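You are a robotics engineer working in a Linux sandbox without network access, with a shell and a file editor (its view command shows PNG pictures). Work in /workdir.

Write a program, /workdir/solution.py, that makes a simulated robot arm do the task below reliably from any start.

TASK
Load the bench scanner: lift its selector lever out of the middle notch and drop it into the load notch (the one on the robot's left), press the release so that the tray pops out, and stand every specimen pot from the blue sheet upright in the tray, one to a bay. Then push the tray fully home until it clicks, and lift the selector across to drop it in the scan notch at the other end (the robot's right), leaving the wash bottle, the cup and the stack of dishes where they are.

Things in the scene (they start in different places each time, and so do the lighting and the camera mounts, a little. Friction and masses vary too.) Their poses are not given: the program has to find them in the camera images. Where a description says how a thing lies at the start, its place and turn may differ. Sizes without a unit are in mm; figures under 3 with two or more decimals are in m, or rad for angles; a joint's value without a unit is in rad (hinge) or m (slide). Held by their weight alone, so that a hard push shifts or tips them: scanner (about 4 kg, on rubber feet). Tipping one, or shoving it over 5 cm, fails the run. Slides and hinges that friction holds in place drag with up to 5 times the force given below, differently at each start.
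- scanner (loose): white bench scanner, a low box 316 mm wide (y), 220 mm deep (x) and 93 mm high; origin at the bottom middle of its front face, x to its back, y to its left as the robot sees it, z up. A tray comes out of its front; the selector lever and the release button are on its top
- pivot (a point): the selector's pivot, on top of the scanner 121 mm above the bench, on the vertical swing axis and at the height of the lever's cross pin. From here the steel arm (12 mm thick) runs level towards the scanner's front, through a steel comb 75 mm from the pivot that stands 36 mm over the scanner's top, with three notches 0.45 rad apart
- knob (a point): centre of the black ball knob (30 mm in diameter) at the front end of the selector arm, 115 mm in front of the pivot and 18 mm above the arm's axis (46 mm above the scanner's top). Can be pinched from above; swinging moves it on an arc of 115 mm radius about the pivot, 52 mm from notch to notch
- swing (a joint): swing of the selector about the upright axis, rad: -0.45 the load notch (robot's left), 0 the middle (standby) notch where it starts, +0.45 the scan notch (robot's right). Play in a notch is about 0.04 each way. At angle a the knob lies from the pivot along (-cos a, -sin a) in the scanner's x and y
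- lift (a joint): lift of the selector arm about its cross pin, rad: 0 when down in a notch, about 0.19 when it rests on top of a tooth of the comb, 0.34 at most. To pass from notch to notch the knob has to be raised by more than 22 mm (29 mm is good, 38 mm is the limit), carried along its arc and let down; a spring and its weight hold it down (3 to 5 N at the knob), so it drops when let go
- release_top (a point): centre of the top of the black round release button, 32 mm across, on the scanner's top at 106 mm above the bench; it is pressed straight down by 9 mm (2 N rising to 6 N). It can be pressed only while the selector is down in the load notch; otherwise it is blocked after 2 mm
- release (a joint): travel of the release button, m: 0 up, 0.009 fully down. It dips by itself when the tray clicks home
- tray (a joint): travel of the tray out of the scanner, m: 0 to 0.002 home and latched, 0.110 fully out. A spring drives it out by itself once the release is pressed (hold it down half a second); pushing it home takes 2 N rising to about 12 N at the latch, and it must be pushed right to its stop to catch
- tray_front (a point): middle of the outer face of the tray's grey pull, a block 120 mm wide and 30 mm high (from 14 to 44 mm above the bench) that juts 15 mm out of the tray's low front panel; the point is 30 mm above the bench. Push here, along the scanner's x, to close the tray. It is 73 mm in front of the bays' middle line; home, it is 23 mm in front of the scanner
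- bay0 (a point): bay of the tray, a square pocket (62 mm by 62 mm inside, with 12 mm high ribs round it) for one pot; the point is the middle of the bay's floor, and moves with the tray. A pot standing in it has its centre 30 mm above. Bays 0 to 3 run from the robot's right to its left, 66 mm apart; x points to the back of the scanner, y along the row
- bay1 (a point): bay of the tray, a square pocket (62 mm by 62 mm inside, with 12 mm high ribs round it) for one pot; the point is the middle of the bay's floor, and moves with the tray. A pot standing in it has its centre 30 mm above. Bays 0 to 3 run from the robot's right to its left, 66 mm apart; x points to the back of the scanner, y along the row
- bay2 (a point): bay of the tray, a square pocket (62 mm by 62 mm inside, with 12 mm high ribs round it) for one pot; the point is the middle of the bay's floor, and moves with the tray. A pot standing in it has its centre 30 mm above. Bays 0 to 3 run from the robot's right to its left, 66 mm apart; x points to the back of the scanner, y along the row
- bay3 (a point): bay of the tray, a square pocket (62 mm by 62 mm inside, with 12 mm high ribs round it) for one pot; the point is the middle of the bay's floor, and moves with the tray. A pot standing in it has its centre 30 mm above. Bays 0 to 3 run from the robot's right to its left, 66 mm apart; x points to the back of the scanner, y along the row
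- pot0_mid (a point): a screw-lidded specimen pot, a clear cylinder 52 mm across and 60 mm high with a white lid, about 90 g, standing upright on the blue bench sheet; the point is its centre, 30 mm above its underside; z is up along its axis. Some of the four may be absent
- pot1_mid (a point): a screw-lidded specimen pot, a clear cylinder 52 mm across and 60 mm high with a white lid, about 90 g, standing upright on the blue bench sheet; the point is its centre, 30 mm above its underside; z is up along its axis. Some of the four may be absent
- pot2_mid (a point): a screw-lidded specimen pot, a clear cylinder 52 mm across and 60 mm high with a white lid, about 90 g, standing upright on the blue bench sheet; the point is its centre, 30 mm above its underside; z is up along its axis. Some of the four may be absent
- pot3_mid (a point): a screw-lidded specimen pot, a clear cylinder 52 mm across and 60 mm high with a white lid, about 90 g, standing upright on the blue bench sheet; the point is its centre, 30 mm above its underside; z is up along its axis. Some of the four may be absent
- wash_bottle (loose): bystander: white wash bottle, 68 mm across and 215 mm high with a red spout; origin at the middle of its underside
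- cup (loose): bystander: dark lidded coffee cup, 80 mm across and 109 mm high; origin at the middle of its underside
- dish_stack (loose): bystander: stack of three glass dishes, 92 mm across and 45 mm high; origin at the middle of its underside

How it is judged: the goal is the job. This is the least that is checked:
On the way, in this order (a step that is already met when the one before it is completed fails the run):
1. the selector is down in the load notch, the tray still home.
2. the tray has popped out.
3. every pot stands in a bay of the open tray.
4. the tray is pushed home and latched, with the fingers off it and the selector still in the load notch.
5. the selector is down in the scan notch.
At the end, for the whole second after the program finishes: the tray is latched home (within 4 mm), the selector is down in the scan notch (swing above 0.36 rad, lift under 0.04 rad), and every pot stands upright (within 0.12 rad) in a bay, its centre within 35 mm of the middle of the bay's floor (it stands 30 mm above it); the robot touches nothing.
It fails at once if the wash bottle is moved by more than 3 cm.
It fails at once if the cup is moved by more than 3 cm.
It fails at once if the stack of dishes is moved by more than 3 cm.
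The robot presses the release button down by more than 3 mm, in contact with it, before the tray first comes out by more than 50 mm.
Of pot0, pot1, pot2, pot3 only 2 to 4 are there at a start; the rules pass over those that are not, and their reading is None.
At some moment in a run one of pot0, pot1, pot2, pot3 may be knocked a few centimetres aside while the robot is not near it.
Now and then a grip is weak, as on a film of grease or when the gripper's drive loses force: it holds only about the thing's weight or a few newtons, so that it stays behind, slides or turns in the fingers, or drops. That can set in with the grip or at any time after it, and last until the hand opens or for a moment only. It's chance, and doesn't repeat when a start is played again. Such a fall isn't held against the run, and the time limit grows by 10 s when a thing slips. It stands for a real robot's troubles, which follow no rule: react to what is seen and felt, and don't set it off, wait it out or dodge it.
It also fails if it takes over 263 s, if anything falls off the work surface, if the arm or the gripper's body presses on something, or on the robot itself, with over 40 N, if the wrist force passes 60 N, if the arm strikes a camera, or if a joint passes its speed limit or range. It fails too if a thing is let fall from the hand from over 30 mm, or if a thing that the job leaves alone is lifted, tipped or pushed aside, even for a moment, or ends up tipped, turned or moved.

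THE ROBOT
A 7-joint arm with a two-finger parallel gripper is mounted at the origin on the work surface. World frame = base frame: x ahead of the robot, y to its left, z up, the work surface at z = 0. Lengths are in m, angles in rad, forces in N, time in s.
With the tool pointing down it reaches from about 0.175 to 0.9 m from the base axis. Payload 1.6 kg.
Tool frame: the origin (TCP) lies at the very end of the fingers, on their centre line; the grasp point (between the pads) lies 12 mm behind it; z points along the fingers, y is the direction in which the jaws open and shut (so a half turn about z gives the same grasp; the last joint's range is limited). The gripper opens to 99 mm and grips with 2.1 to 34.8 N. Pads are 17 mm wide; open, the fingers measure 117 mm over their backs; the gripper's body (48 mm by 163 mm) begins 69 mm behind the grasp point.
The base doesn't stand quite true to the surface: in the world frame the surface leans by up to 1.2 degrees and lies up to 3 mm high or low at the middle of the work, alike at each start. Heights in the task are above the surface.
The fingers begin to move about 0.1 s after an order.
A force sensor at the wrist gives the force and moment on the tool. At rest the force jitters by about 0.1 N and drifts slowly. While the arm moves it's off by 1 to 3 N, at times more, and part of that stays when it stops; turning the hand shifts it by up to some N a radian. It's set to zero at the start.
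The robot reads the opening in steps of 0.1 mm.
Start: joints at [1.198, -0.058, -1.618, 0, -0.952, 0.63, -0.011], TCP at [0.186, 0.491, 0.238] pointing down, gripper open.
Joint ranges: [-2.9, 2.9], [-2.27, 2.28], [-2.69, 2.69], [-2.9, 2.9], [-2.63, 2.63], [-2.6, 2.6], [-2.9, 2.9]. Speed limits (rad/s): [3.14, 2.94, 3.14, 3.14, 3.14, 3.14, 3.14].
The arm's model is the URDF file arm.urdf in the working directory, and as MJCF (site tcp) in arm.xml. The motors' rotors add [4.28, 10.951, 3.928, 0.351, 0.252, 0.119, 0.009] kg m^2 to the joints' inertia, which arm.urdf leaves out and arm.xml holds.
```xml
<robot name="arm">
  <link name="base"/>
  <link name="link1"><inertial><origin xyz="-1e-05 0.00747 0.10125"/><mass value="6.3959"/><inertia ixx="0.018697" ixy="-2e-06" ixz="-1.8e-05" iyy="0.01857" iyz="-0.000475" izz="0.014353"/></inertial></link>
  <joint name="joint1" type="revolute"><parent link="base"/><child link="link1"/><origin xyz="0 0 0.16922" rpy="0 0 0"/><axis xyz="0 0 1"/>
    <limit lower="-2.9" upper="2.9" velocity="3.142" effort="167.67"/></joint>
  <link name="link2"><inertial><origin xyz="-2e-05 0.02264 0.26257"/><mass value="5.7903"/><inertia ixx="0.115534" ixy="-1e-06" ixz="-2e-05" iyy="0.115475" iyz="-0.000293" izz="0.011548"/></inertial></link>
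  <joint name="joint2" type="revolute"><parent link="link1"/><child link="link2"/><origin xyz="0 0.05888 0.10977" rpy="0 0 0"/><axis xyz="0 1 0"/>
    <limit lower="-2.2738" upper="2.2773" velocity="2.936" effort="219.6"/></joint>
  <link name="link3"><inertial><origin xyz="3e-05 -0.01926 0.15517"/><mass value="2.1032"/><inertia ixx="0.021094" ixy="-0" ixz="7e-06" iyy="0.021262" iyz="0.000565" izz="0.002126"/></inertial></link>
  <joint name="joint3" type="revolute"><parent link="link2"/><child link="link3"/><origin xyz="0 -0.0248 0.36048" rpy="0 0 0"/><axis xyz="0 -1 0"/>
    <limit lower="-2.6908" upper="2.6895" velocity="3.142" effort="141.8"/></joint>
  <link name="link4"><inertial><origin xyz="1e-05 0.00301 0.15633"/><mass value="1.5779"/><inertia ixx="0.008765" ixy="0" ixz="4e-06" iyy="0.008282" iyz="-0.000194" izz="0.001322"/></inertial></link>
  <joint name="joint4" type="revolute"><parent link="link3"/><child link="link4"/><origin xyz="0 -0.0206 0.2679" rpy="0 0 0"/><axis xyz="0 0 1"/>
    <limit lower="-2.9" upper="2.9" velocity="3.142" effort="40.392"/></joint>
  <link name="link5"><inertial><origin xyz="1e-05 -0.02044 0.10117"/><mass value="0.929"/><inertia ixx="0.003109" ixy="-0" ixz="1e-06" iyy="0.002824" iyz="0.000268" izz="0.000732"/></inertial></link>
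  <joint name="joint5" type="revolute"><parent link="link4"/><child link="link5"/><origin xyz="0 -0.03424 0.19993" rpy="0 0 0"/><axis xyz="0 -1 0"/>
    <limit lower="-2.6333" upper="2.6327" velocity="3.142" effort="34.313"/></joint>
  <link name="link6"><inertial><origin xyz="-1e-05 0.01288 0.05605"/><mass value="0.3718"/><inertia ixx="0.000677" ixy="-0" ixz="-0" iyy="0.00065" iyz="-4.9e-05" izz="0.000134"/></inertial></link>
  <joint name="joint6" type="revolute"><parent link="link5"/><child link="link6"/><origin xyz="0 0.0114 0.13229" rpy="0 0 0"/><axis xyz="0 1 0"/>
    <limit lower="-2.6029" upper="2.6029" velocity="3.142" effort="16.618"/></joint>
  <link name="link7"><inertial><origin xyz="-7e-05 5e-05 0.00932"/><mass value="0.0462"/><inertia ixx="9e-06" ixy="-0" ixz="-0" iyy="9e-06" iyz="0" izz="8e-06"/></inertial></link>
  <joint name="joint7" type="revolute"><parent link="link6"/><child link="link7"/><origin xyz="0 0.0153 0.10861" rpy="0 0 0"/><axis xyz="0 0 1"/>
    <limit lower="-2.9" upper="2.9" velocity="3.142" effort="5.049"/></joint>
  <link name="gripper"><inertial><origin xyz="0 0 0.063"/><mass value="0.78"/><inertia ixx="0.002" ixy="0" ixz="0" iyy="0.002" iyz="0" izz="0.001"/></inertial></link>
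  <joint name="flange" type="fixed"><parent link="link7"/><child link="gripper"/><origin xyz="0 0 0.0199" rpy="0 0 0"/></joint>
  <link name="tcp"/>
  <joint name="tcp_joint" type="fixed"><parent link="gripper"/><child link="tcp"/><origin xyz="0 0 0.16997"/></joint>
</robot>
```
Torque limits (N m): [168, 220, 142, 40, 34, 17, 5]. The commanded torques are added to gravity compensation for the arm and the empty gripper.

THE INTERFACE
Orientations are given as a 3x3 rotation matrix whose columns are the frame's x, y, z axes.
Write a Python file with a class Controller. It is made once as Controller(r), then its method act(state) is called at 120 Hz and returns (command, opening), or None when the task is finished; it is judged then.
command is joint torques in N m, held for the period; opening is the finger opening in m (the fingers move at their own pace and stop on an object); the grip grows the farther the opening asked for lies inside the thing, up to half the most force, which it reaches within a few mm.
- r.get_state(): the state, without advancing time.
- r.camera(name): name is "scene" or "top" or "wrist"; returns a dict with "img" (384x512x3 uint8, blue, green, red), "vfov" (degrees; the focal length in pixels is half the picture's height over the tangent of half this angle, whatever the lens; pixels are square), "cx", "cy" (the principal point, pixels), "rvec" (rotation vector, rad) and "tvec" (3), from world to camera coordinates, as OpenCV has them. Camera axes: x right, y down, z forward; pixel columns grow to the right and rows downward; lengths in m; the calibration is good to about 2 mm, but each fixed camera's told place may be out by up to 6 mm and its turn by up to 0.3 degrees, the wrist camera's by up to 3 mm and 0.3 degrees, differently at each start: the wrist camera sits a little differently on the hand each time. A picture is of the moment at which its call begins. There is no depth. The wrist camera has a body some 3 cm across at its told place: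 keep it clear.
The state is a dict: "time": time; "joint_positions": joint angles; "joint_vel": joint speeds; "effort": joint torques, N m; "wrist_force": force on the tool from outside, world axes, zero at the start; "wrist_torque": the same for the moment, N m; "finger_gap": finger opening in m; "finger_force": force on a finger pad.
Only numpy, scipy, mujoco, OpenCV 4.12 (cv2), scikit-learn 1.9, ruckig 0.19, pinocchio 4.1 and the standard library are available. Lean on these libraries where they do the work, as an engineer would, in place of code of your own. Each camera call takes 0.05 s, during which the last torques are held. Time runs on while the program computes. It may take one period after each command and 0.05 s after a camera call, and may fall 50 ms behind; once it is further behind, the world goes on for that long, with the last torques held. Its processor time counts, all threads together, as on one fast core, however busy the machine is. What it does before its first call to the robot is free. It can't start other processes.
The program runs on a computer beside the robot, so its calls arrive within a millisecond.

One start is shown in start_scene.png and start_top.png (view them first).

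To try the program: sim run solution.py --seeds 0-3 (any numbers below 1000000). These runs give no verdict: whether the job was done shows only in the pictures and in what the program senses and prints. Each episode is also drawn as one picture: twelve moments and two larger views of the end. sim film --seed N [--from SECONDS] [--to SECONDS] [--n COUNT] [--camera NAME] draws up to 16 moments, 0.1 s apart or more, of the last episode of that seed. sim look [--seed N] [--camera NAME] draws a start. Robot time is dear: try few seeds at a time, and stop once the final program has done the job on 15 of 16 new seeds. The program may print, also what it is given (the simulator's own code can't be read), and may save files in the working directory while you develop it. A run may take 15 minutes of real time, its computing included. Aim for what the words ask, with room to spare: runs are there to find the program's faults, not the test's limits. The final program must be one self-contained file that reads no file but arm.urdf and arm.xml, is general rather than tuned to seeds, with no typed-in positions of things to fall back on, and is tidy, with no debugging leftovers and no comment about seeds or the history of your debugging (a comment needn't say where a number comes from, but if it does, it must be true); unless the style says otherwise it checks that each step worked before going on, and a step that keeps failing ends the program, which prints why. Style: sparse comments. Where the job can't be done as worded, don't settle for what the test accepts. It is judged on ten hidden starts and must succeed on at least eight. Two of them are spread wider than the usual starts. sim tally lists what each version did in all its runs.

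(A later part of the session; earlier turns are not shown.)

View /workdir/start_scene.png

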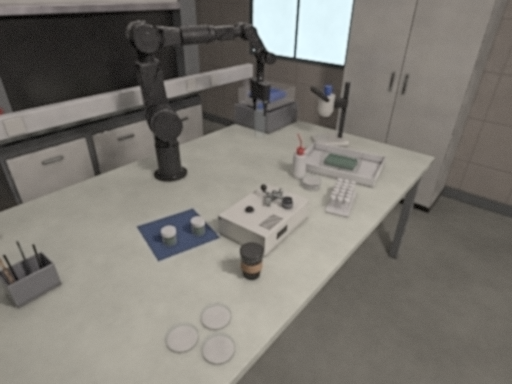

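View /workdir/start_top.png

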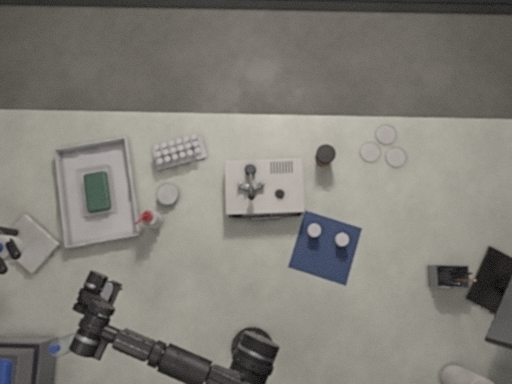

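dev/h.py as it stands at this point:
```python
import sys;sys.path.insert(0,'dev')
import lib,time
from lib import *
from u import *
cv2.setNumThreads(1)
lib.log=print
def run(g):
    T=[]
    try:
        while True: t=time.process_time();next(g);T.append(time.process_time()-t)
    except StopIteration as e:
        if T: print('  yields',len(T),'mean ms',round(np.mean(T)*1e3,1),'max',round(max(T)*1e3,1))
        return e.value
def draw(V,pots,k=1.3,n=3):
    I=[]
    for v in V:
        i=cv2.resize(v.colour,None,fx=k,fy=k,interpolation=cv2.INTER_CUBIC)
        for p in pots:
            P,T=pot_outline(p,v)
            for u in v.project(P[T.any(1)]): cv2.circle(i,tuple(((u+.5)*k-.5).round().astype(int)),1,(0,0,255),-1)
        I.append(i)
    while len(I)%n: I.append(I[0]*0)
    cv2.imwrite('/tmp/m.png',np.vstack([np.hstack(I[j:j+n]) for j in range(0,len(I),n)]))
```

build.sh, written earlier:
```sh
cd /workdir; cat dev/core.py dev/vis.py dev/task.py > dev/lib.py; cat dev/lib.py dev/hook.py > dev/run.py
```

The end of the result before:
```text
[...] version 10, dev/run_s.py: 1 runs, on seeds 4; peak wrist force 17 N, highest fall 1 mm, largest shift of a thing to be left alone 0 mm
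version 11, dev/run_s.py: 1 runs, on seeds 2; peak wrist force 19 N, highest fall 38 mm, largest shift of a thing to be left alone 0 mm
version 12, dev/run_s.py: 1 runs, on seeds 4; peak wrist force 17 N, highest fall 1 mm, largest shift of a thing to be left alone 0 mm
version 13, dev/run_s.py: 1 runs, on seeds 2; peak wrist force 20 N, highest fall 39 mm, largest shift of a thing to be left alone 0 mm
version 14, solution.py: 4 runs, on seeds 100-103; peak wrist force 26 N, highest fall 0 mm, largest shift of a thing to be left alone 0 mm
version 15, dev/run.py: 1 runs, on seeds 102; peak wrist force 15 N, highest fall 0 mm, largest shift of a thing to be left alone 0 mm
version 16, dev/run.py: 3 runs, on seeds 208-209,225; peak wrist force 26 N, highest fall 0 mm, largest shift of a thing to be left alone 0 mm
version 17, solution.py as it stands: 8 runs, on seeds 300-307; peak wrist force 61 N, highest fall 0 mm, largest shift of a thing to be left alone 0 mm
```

```bash
cd /workdir && sed -n 175,250p dev/task.py; sim film --seed 303 --from 76.6 --to 78.2 --n 16 --camera wrist
```

```bash
cd /workdir && sh dev/build.sh && sim run dev/run.py --seeds 300,301 2>&1 | tail -150
```

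```text
        arm = self.arm

        def pinch(swing, lift):
            return knob_at(swing, lift) - [0, 0, 0.011]

        def arc(start, end, seconds, stop):
            def path(s):
                swing, lift = np.add(start, s * np.subtract(end, start))
                return np.r_[self.scanner.world(pinch(swing, lift)), self.scanner.yaw + swing, 0]
            return (yield from arm.follow(path, seconds, stop))

        arm.opening = 0.06
        yield from self.go(pinch(swing, lift) + [0, 0, 0.04], swing)
        if not (yield from self.go(pinch(swing, lift), stop=arm.feels(8))):
            yield from arm.grip(0.018)
            gap, strained = arm.gap, arm.feels(16)
            log('pinch', gap, arm.state['finger_force'])

            def lost():
                return arm.gap < max(gap - 0.002, 0.024) or strained()

            failed = ((yield from arc((swing, lift), (swing, RAISED), 0.8, lost))
                      or (yield from arc((swing, RAISED), (notch, RAISED), 0.7 + 1.3 * abs(notch - swing), lost)))
            log('carried', failed, arm.gap, arm.force)
            if not failed:
                yield from arc((notch, RAISED), (notch, 0.01), 0.9, arm.feels(10, UP))
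            else:
                print("The knob slipped or caught; trying again.")
                if arm.gap > 0.024:
                    yield from self.to_height(pinch(0, 0)[2], speed=0.03, steady=True, stop=arm.feels(6, UP))
        yield from arm.grip(0.06)

    def read_tray(self):
        self.arm.opening = OPEN
        view = yield from self.look([-0.06, 0, 0], 0, 0.21, 0.035)
        log('travel', find_travel(view, self.scanner))
        return find_travel(view, self.scanner)

    def release_tray(self):
        arm = self.arm
        for force in (11, 14, 17):
            yield from self.fly(BUTTON + [0, 0, 0.08], 0)
            yield from arm.grip(0)
            yield from self.go(BUTTON + [0, 0, 0.008])
            yield from arm.wait(0.1)
            yield from self.go(BUTTON - [0, 0, 0.018], speed=0.012, steady=True, stop=arm.feels(force, UP))
            log('pressed', self.tip, arm.force)
            yield from arm.wait(1.0)
            yield from self.to_height(0.185)
            travel = yield from self.read_tray()
            if travel > 0.097:
                self.travel = travel
                return
            yield from self.select(LOAD, "load")
        raise Failure("the tray would not come out")

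    def bay(self, index):
        return np.array([BAY_X - self.travel, BAYS[index], BAY_FLOOR])

    def lean(self, pot):
        return np.arccos(np.clip(pot.R[:, 2] @ self.scanner.R[:, 2], -1, 1))

    def is_standing(self, pot):
        return self.lean(pot) < 0.25 and self.scanner.local(pot.origin)[2] < POT_HEIGHT / 2 + 0.006

    def is_seated(self, pot):
        """A pot caught on a rib both leans and has its lid some 4 mm high."""
        lid = self.scanner.local(pot.world(UP * POT_HEIGHT / 2))
        rise, lean = lid[2] - BAY_FLOOR - POT_HEIGHT, self.lean(pot)
        in_bay = any(abs(lid - self.bay(i))[:2].max() < 0.009 for i in range(len(BAYS)))
        return in_bay and rise > -0.006 and (lean < 0.1 and rise < 0.005 or lean < 0.2 and rise < 0.002)

    def pot_box(self, pot):
        centre, extra = self.scanner.local(pot.origin), 0.01 * (self.lean(pot) > 0.25)
        return disc(centre, POT_RADIUS + extra, centre[2] + POT_HEIGHT / 2 + extra / 2)

picture: /workdir/pics/part_0_303.png
```

```text
seed 300: ran (110.26 s)
  peaks (forces smoothed over 0.04 s; joint_speed as a share of its limit): {'wrist_N': 15.88, 'joint_speed': 0.59}
  printed:
    10.2 scanner 0.8692 0.7738 [0.5179 0.116  0.0001] -0.4717 [0.0047 0.0015 1.    ] [-0.0003 -0.0005 -0.     -0.0017 -0.0058 -0.0029]
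    10.2 pots 3 [ 0.2154 -0.3628 -0.0006] 3 cups [[0.3454, 0.3454, -0.2568, -0.2568, 0.046, 0.109]]
    12.3 refit 0.5923 [ 0.0004  0.0001 -0.    ] -0.0018
    12.4 lever [0.0032 0.0118]
    13.8 pinch 0.029 17.3999
    15.9 carried False 0.029 [-3.9208  3.4037 -3.0651]
    18.8 refit 0.5962 [ 0.0003 -0.0001  0.    ] -0.001
    18.9 lever [-0.4494  0.0178]
    22.5 pressed [ 0.075  -0.06    0.0966] [-1.4884 -1.521  11.4292]
    25.1    tray scores 1.0 0.11 [0.55 0.68 0.71 0.63 0.38 0.3  0.49 0.62 0.67 0.68 0.58 0.52 0.45 0.57]
    25.1 travel 0.11
    25.1    tray scores 1.0 0.11 [0.55 0.68 0.71 0.63 0.38 0.3  0.49 0.62 0.67 0.68 0.58 0.52 0.45 0.57]
    29.8   standing [ 0.1437 -0.3475  0.0285] [0.0766 0.0538 0.9956] 1.0 1
    29.9   standing [ 0.2221 -0.2708  0.0294] [-0.0219 -0.0267  0.9994] 0.9643 1
    30.9   standing [ 0.2942 -0.3861  0.0303] [-0.0074  0.005   1.    ] 0.9643 1
    31.7 census 3 3
    34.2 near [ 0.1457 -0.3466  0.03  ] [ 0.002   0.0009 -0.    ] 0.74
    35.7 grip 0.0517 17.3957
    36.0 plan -1.5708 [-0.06 -0.16] 0.037 0.0
    36.5 carry False 0.0517 17.3936
    40.0 carry False 0.0517 17.3936
    42.4 carry False 0.0517 17.3935
    43.6 down 0.0008
    47.7   standing [-0.061   0.0336  0.0416] [0.0279 0.0052 0.9996] 0.76 2
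    50.3   standing [ 0.222  -0.2709  0.0295] [-0.0184 -0.0256  0.9995] 0.9643 1
    51.3   standing [ 0.2943 -0.3859  0.0306] [-0.0119 -0.0035  0.9999] 1.0 1
    51.3 census 3 2
    54.5 near [ 0.2208 -0.2719  0.03  ] [-0.0012 -0.0011 -0.    ] 0.8864
    56.1 grip 0.0517 17.3986
    56.3 plan -2.2708 [-0.06 -0.18] 0.037 0.001
    56.9 carry False 0.0517 17.399
    60.5 carry False 0.0517 17.3992
    62.4 carry False 0.0517 17.3987
    63.6 down 0.001
    67.7   standing [-0.0594 -0.0313  0.0414] [-0.0188 -0.027   0.9995] 0.8 2
    67.8   standing [-0.0599  0.033   0.0417] [-0.0095  0.0286  0.9995] 0.7763 2
    71.0   standing [ 0.2942 -0.386   0.0304] [-0.0087  0.0001  1.    ] 1.0 1
    71.0 census 3 1
    73.5 near [ 0.2937 -0.387   0.03  ] [-0.0005 -0.001   0.    ] 0.8636
    75.0 grip 0.0517 17.396
    75.3 plan -1.5708 [-0.06 -0.16] 0.037 0.0
    75.8 carry False 0.0517 17.3936
    81.1 carry False 0.0517 17.394
    81.8 carry False 0.0517 17.3942
    83.0 down 0.0012
    87.1   standing [-0.0596 -0.0314  0.0419] [-0.0133 -0.0245  0.9996] 0.8143 2
    87.3   standing [-0.0603  0.0332  0.0417] [0.0042 0.0239 0.9997] 0.7867 2
    87.4   standing [-0.059  -0.0993  0.0416] [-0.0386  0.0342  0.9987] 0.7805 2
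    87.7 census 3 0
    90.2 inspect [-0.0593 -0.0318  0.0417] [-0.0247 -0.0112  0.9996] 0.7778 True [[0.78, 0.03], [0.71, 0.11], [0.64, 0.12], [0.78, 0.03], [0.78, 0.03]]
    92.8 inspect [-0.0611  0.0344  0.0415] [ 0.0388 -0.03    0.9988] 0.7465 True [[0.74, 0.03], [0.63, 0.21], [0.62, 0.07], [0.75, 0.05], [0.74, 0.03]]
    95.1 inspect [-0.0594 -0.0965  0.042 ] [-0.019  -0.063   0.9978] 0.8235 True [[0.78, 0.03], [0.82, 0.07], [0.72, 0.07], [0.8, 0.02], [0.76, 0.03]]
    103.7 pushed [-0.008 -0.     0.022] [-12.62     0.7124   3.0827]
    105.3 back [-0.045  0.     0.022] [ 0.1324 -0.0157  0.1267]
    106.8 travel 0
    107.9 refit 0.2538 [-0.0047 -0.0018 -0.    ] 0.0022
    108.1 lever None
    108.8 refit 0.1269 [ 0.0049 -0.0028 -0.    ] 0.0076
    109.0 lever None
    Stopped at 109 s: the selector's knob is not in sight.
    dev/runs/047afa8b.pkl
seed 301: ran (81.21 s)
  peaks (forces smoothed over 0.04 s; joint_speed as a share of its limit): {'wrist_N': 22.14, 'joint_speed': 0.58}
  printed:
    10.8 scanner 0.8163 0.6831 [ 0.5853 -0.0903 -0.0013] 0.3559 [0.0045 0.0019 1.    ] [ 0.0006 -0.0006 -0.     -0.0012  0.0014  0.0004]
    10.8 pots 2 [-0.2034 -0.1412  0.0003] 2 cups [[0.1106, 0.1106, -0.2752, -0.2752, 0.046, 0.109]]
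    12.8 refit 0.5192 [0.0005 0.0001 0.    ] -0.0005
    13.0 lever [0.0084 0.0103]
    14.3 pinch 0.029 17.3999
    16.4 carried False 0.029 [-2.529   1.1459 -3.9428]
    19.4 refit 0.5115 [0.0006 0.0002 0.    ] -0.0017
    19.5 lever [-0.4508  0.008 ]
    23.0 pressed [ 0.075  -0.06    0.0974] [-0.8855  0.877  11.8065]
    25.7    tray scores 1.0 0.11 [0.38 0.5  0.55 0.52 0.45 0.32 0.34 0.39 0.42 0.39 0.4  0.37 0.36 0.43]
    25.7 travel 0.11
    25.7    tray scores 1.0 0.11 [0.38 0.5  0.55 0.52 0.45 0.32 0.34 0.39 0.42 0.39 0.4  0.37 0.36 0.43]
    27.5   standing [-0.1502 -0.1056  0.0302] [-0.0007 -0.0146  0.9999] 0.7822 2
    28.2   standing [-0.2766 -0.161   0.0304] [-0.0087 -0.0152  0.9998] 0.8475 1
    32.1 census 2 2
    36.1 near [-0.151  -0.1059  0.03  ] [-0.0009 -0.0003  0.    ] 0.8571
    37.6 grip 0.0517 17.3995
    37.9 plan -2.9708 [-0.08 -0.1 ] 0.045 0.0
    38.5 carry False 0.0517 17.3987
    40.0 carry False 0.0517 17.3985
    40.9 carry False 0.0517 17.3981
    42.5 down 0.0005
    46.6   standing [-0.0595 -0.0323  0.0422] [-0.0017 -0.0221  0.9998] 0.7647 2
    47.2   standing [-0.2766 -0.161   0.0305] [-0.0097 -0.0149  0.9998] 0.9153 1
    47.4 census 2 1
    49.9 near [-0.2776 -0.1618  0.03  ] [-0.001  -0.0008  0.    ] 0.9091
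    51.5 grip 0.0517 17.3949
    51.7 plan -1.5708 [-0.08 -0.18] 0.037 -0.001
    52.2 carry False 0.0517 17.3932
    54.8 carry False 0.0517 17.3929
    55.8 carry False 0.0517 17.3933
    57.0 down 0.0002
    61.1   standing [-0.0595 -0.0321  0.0419] [ 0.0004 -0.0277  0.9996] 0.7941 2
    61.3   standing [-0.0604 -0.0985  0.0412] [ 0.0205 -0.0255  0.9995] 0.7529 2
    61.7 census 2 0
    64.2 inspect [-0.0592 -0.0321  0.0422] [-0.0153 -0.0296  0.9994] 0.8358 True [[0.78, 0.03], [0.78, 0.07], [0.8, 0.03], [0.78, 0.06], [0.84, 0.03]]
    66.5 inspect [-0.0595 -0.0984  0.0417] [-0.011  -0.0194  0.9998] 0.8429 True [[0.81, 0.03], [0.82, 0.04], [0.84, 0.02], [0.83, 0.05], [0.8, 0.1]]
    74.8 pushed [-0.0119 -0.      0.022 ] [-15.6349  -1.4259  12.841 ]
    76.2 back [-0.045  0.     0.022] [ 0.088  -0.1792  0.1615]
    77.7 travel 0
    78.9 refit 0.2808 [0.0057 0.0025 0.    ] -0.007
    79.0 lever None
    79.8 refit 0.1269 [-0.0013  0.0025  0.    ] -0.0071
    79.9 lever None
    Stopped at 80 s: the selector's knob is not in sight.
    dev/runs/0444cf5f.pkl
seed 300 drawn, picture: /workdir/pics/film_37_300.png
seed 301 drawn, picture: /workdir/pics/film_37_301.png
2 run
```

View /workdir/pics/part_0_303.png

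```bash
cd /workdir && cat > dev/t20.py <<'E'
from h import *
import glob,os
for f in sorted(glob.glob('dev/runs/0*.pkl'),key=os.path.getmtime):
    P,L=pickle.load(open(f,'rb'))
    if P[-1]['S'] is None: continue
    S=Frame(*P[8]['S']); p=S.local(L[:,1:4]); F=L[:,6:9]@S.R
    m=(abs(p[:,2]-.022)<.0005)&(abs(p[:,1])<.002)&(L[:,9]<.002)
    i=np.where(m)[0]
    if len(i)<100: continue
    j=i[p[i,0].argmax()]; F=F-F[i[5]]
    out=[]
    for x in np.r_[-.12,-.08,-.05,-.04,np.arange(-.036,-.007,.002)]:
        k=[a for a in i if a<=j and p[a,0]>=x]
        if k: out.append('%.0f:%.1f/%.1f'%((x+.03)*1e3,-F[k[0],0],F[k[0],2]))
    print(f[-12:-4],' '.join(out),'| end %.1f'%((p[j,0]+.03)*1e3))
E
python dev/t20.py
```

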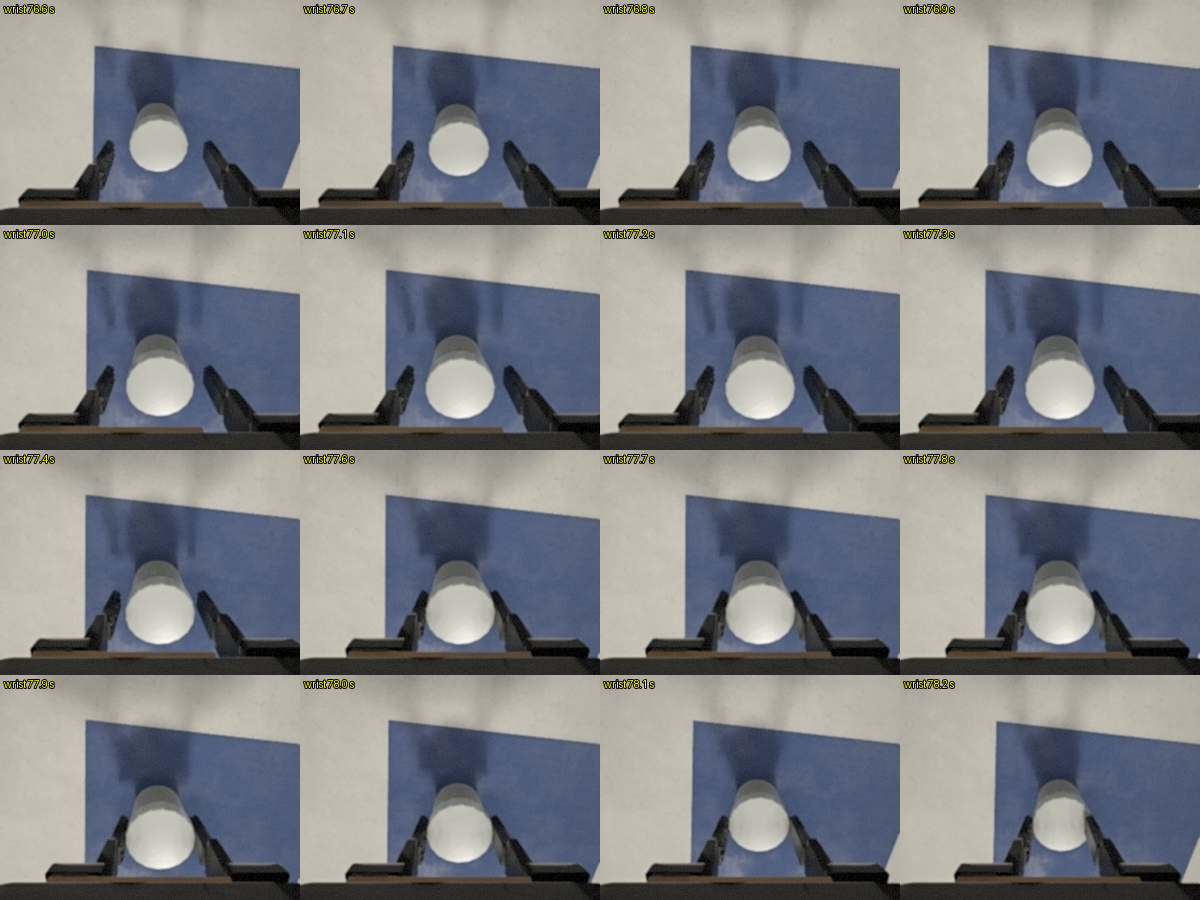

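```text
04163c78 -90:3.8/1.6 -50:5.1/0.2 -20:8.1/-0.2 -10:7.4/-2.5 -6:7.5/-3.7 -4:7.7/-4.0 -2:7.8/-4.3 0:6.9/-5.4 2:9.8/-2.8 4:12.8/-0.3 6:15.2/2.6 8:17.4/6.2 | end 8.4
Traceback (most recent call last):
  File "/workdir/dev/t20.py", line 4, in <module>
    P,L=pickle.load(open(f,'rb'))
        ~~~~~~~~~~~^^^^^^^^^^^^^^
_pickle.UnpicklingError: pickle data was truncated
```

```bash
cd /workdir && sed -i "s/    P,L=pickle.load(open(f,'rb'))/    try: P,L=pickle.load(open(f,'rb'))\n    except Exception: continue/" dev/t20.py && python dev/t20.py; sim film --seed 303 --from 77.7 --to 78.3 --n 6 --camera scene; sim run --help; sim film --help
```

```text
04163c78 -90:3.8/1.6 -50:5.1/0.2 -20:8.1/-0.2 -10:7.4/-2.5 -6:7.5/-3.7 -4:7.7/-4.0 -2:7.8/-4.3 0:6.9/-5.4 2:9.8/-2.8 4:12.8/-0.3 6:15.2/2.6 8:17.4/6.2 | end 8.4
0418028a -90:3.5/0.2 -50:5.6/-4.2 -20:8.2/-4.9 -10:7.2/-6.6 -6:7.4/-6.7 -4:7.5/-6.8 -2:7.6/-6.7 0:6.9/-6.2 2:11.5/-2.2 4:14.7/0.8 6:17.3/4.1 | end 6.6
04609c3c -90:3.6/-0.2 -50:5.7/-3.6 -20:8.4/-7.1 -10:7.4/-6.9 -6:7.8/-7.2 -4:7.4/-7.1 -2:6.9/-6.4 0:10.7/-4.5 2:13.9/-1.5 4:15.3/1.5 6:16.4/3.6 8:17.6/6.4 | end 9.3
047900ba -90:3.9/1.5 -50:5.5/-0.4 -20:8.6/-1.5 -10:7.4/-3.9 -6:7.6/-5.5 -4:7.7/-5.4 -2:7.9/-5.8 0:7.2/-5.9 2:11.2/-2.5 4:13.8/0.4 6:16.4/3.6 | end 7.2
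04bba234 -90:3.3/2.6 -50:5.1/3.6 -20:8.7/6.9 -10:7.2/6.3 -6:7.9/6.6 -4:7.9/6.7 -2:7.9/6.9 0:7.0/6.0 2:10.9/9.1 4:13.5/11.4 6:15.8/14.4 | end 7.8
0444cf5f -90:3.6/1.5 -50:5.6/1.3 -20:8.7/1.5 -10:7.2/0.4 -6:7.4/-1.2 -4:7.6/-1.3 -2:6.8/-1.9 0:9.5/-1.0 2:13.3/1.1 4:13.6/2.6 6:14.5/4.3 8:15.2/5.9 10:16.0/7.6 12:16.5/9.0 14:17.1/10.7 16:17.5/12.1 18:18.0/13.4 | end 18.1
047afa8b -90:3.6/1.0 -50:5.2/0.6 -20:7.9/0.5 -10:6.8/-1.6 -6:7.2/-3.2 -4:7.2/-3.5 -2:6.6/-4.4 0:10.2/-3.6 2:12.0/-2.3 4:12.5/-1.2 6:12.6/-0.7 8:13.2/0.3 10:13.4/1.3 12:13.5/2.0 14:13.8/2.6 16:14.0/3.4 18:14.3/4.3 20:14.7/4.7 | end 22.0
picture: /workdir/pics/part_1_303.png
usage: sim run [-h] [--seeds SEEDS] [--film] program

positional arguments:
  program

options:
  -h, --help     show this help message and exit
  --seeds SEEDS
  --film
usage: sim film [-h] [--seed SEED] [--from START] [--to STOP] [--n N]
                [--camera CAMERA]

options:
  -h, --help       show this help message and exit
  --seed SEED
  --from START
  --to STOP
  --n N
  --camera CAMERA
```

View /workdir/pics/part_1_303.png

```bash
cd /workdir && ls -t pics | head -20; sim film --seed 303 --from 77.9 --to 78.3 --n 4 --camera wrist
```

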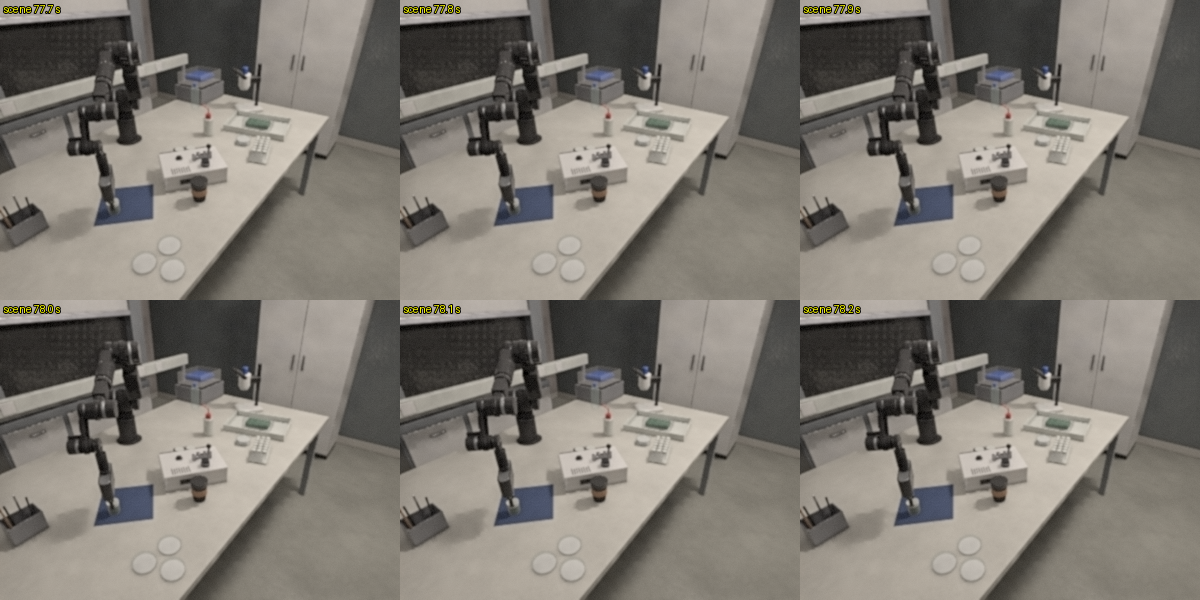

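```text
part_1_303.png
film_37_301.png
film_37_300.png
part_0_303.png
film_35_307.png
film_35_306.png
film_35_305.png
film_35_304.png
film_35_303.png
film_35_302.png
film_35_301.png
film_35_300.png
film_27_208.png
film_26_209.png
film_25_225.png
film_24_102.png
film_23_103.png
film_23_102.png
film_23_101.png
film_23_100.png
picture: /workdir/pics/part_2_303.png
```

View /workdir/pics/film_35_307.png

```bash
cd /workdir && cat dev/inj.py; ls dev; head -c 600 dev/run_i.py 2>/dev/null | head -0; tail -5 dev/run_i.py dev/run_s.py 2>/dev/null
```

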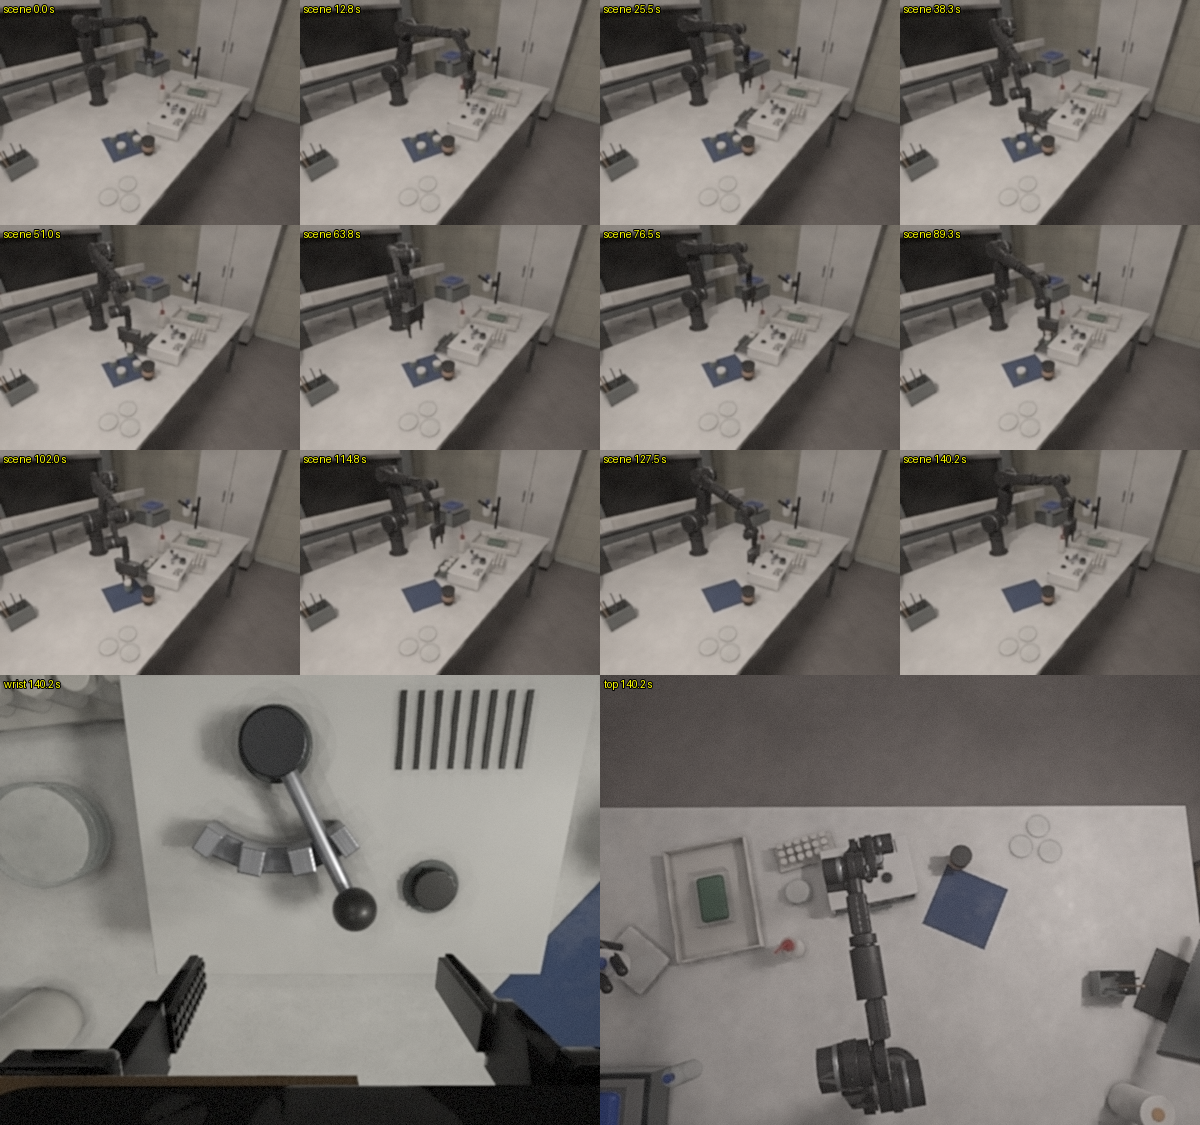

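```text

_Hook=Controller
class Controller(_Hook):
    done=0; until=0
    def act(s,st):
        out=super().act(st); a=s.arm
        if out is None or not hasattr(s,'count'): return out
        if s.done<len(INJ) and a.time>s.until+2:
            cond,opening,dur=INJ[s.done]
            if cond(s.tip,a.gap): s.done+=1; s.until=a.time+dur; s.inj=opening; log('INJECT',s.tip)
        return (out[0],s.inj) if a.time<s.until else out
knob=lambda g:abs(g-.029)<.001
pot=lambda g:abs(g-.0517)<.001
build.sh
core.py
final.sh
g.pkl
h.py
hook.py
inj.py
k.py
k2.py
lib.py
o.txt
pots.py
probe.pkl
probe.py
probe2.pkl
probe2.py
run.py
run_s.py
runs
show.py
stage.py
t1.py
t10.py
t11.py
t2.py
t20.py
t3.py
t4.py
t5.py
t6.py
t7.py
t8.py
t9.py
task.py
tops
u.py
v.py
vis.py
```

```bash
cd /workdir && sim film --seed 307 --from 36.5 --to 39.5 --n 16 --camera wrist
```

```text
picture: /workdir/pics/part_3_307.png
```

View /workdir/pics/part_3_307.png

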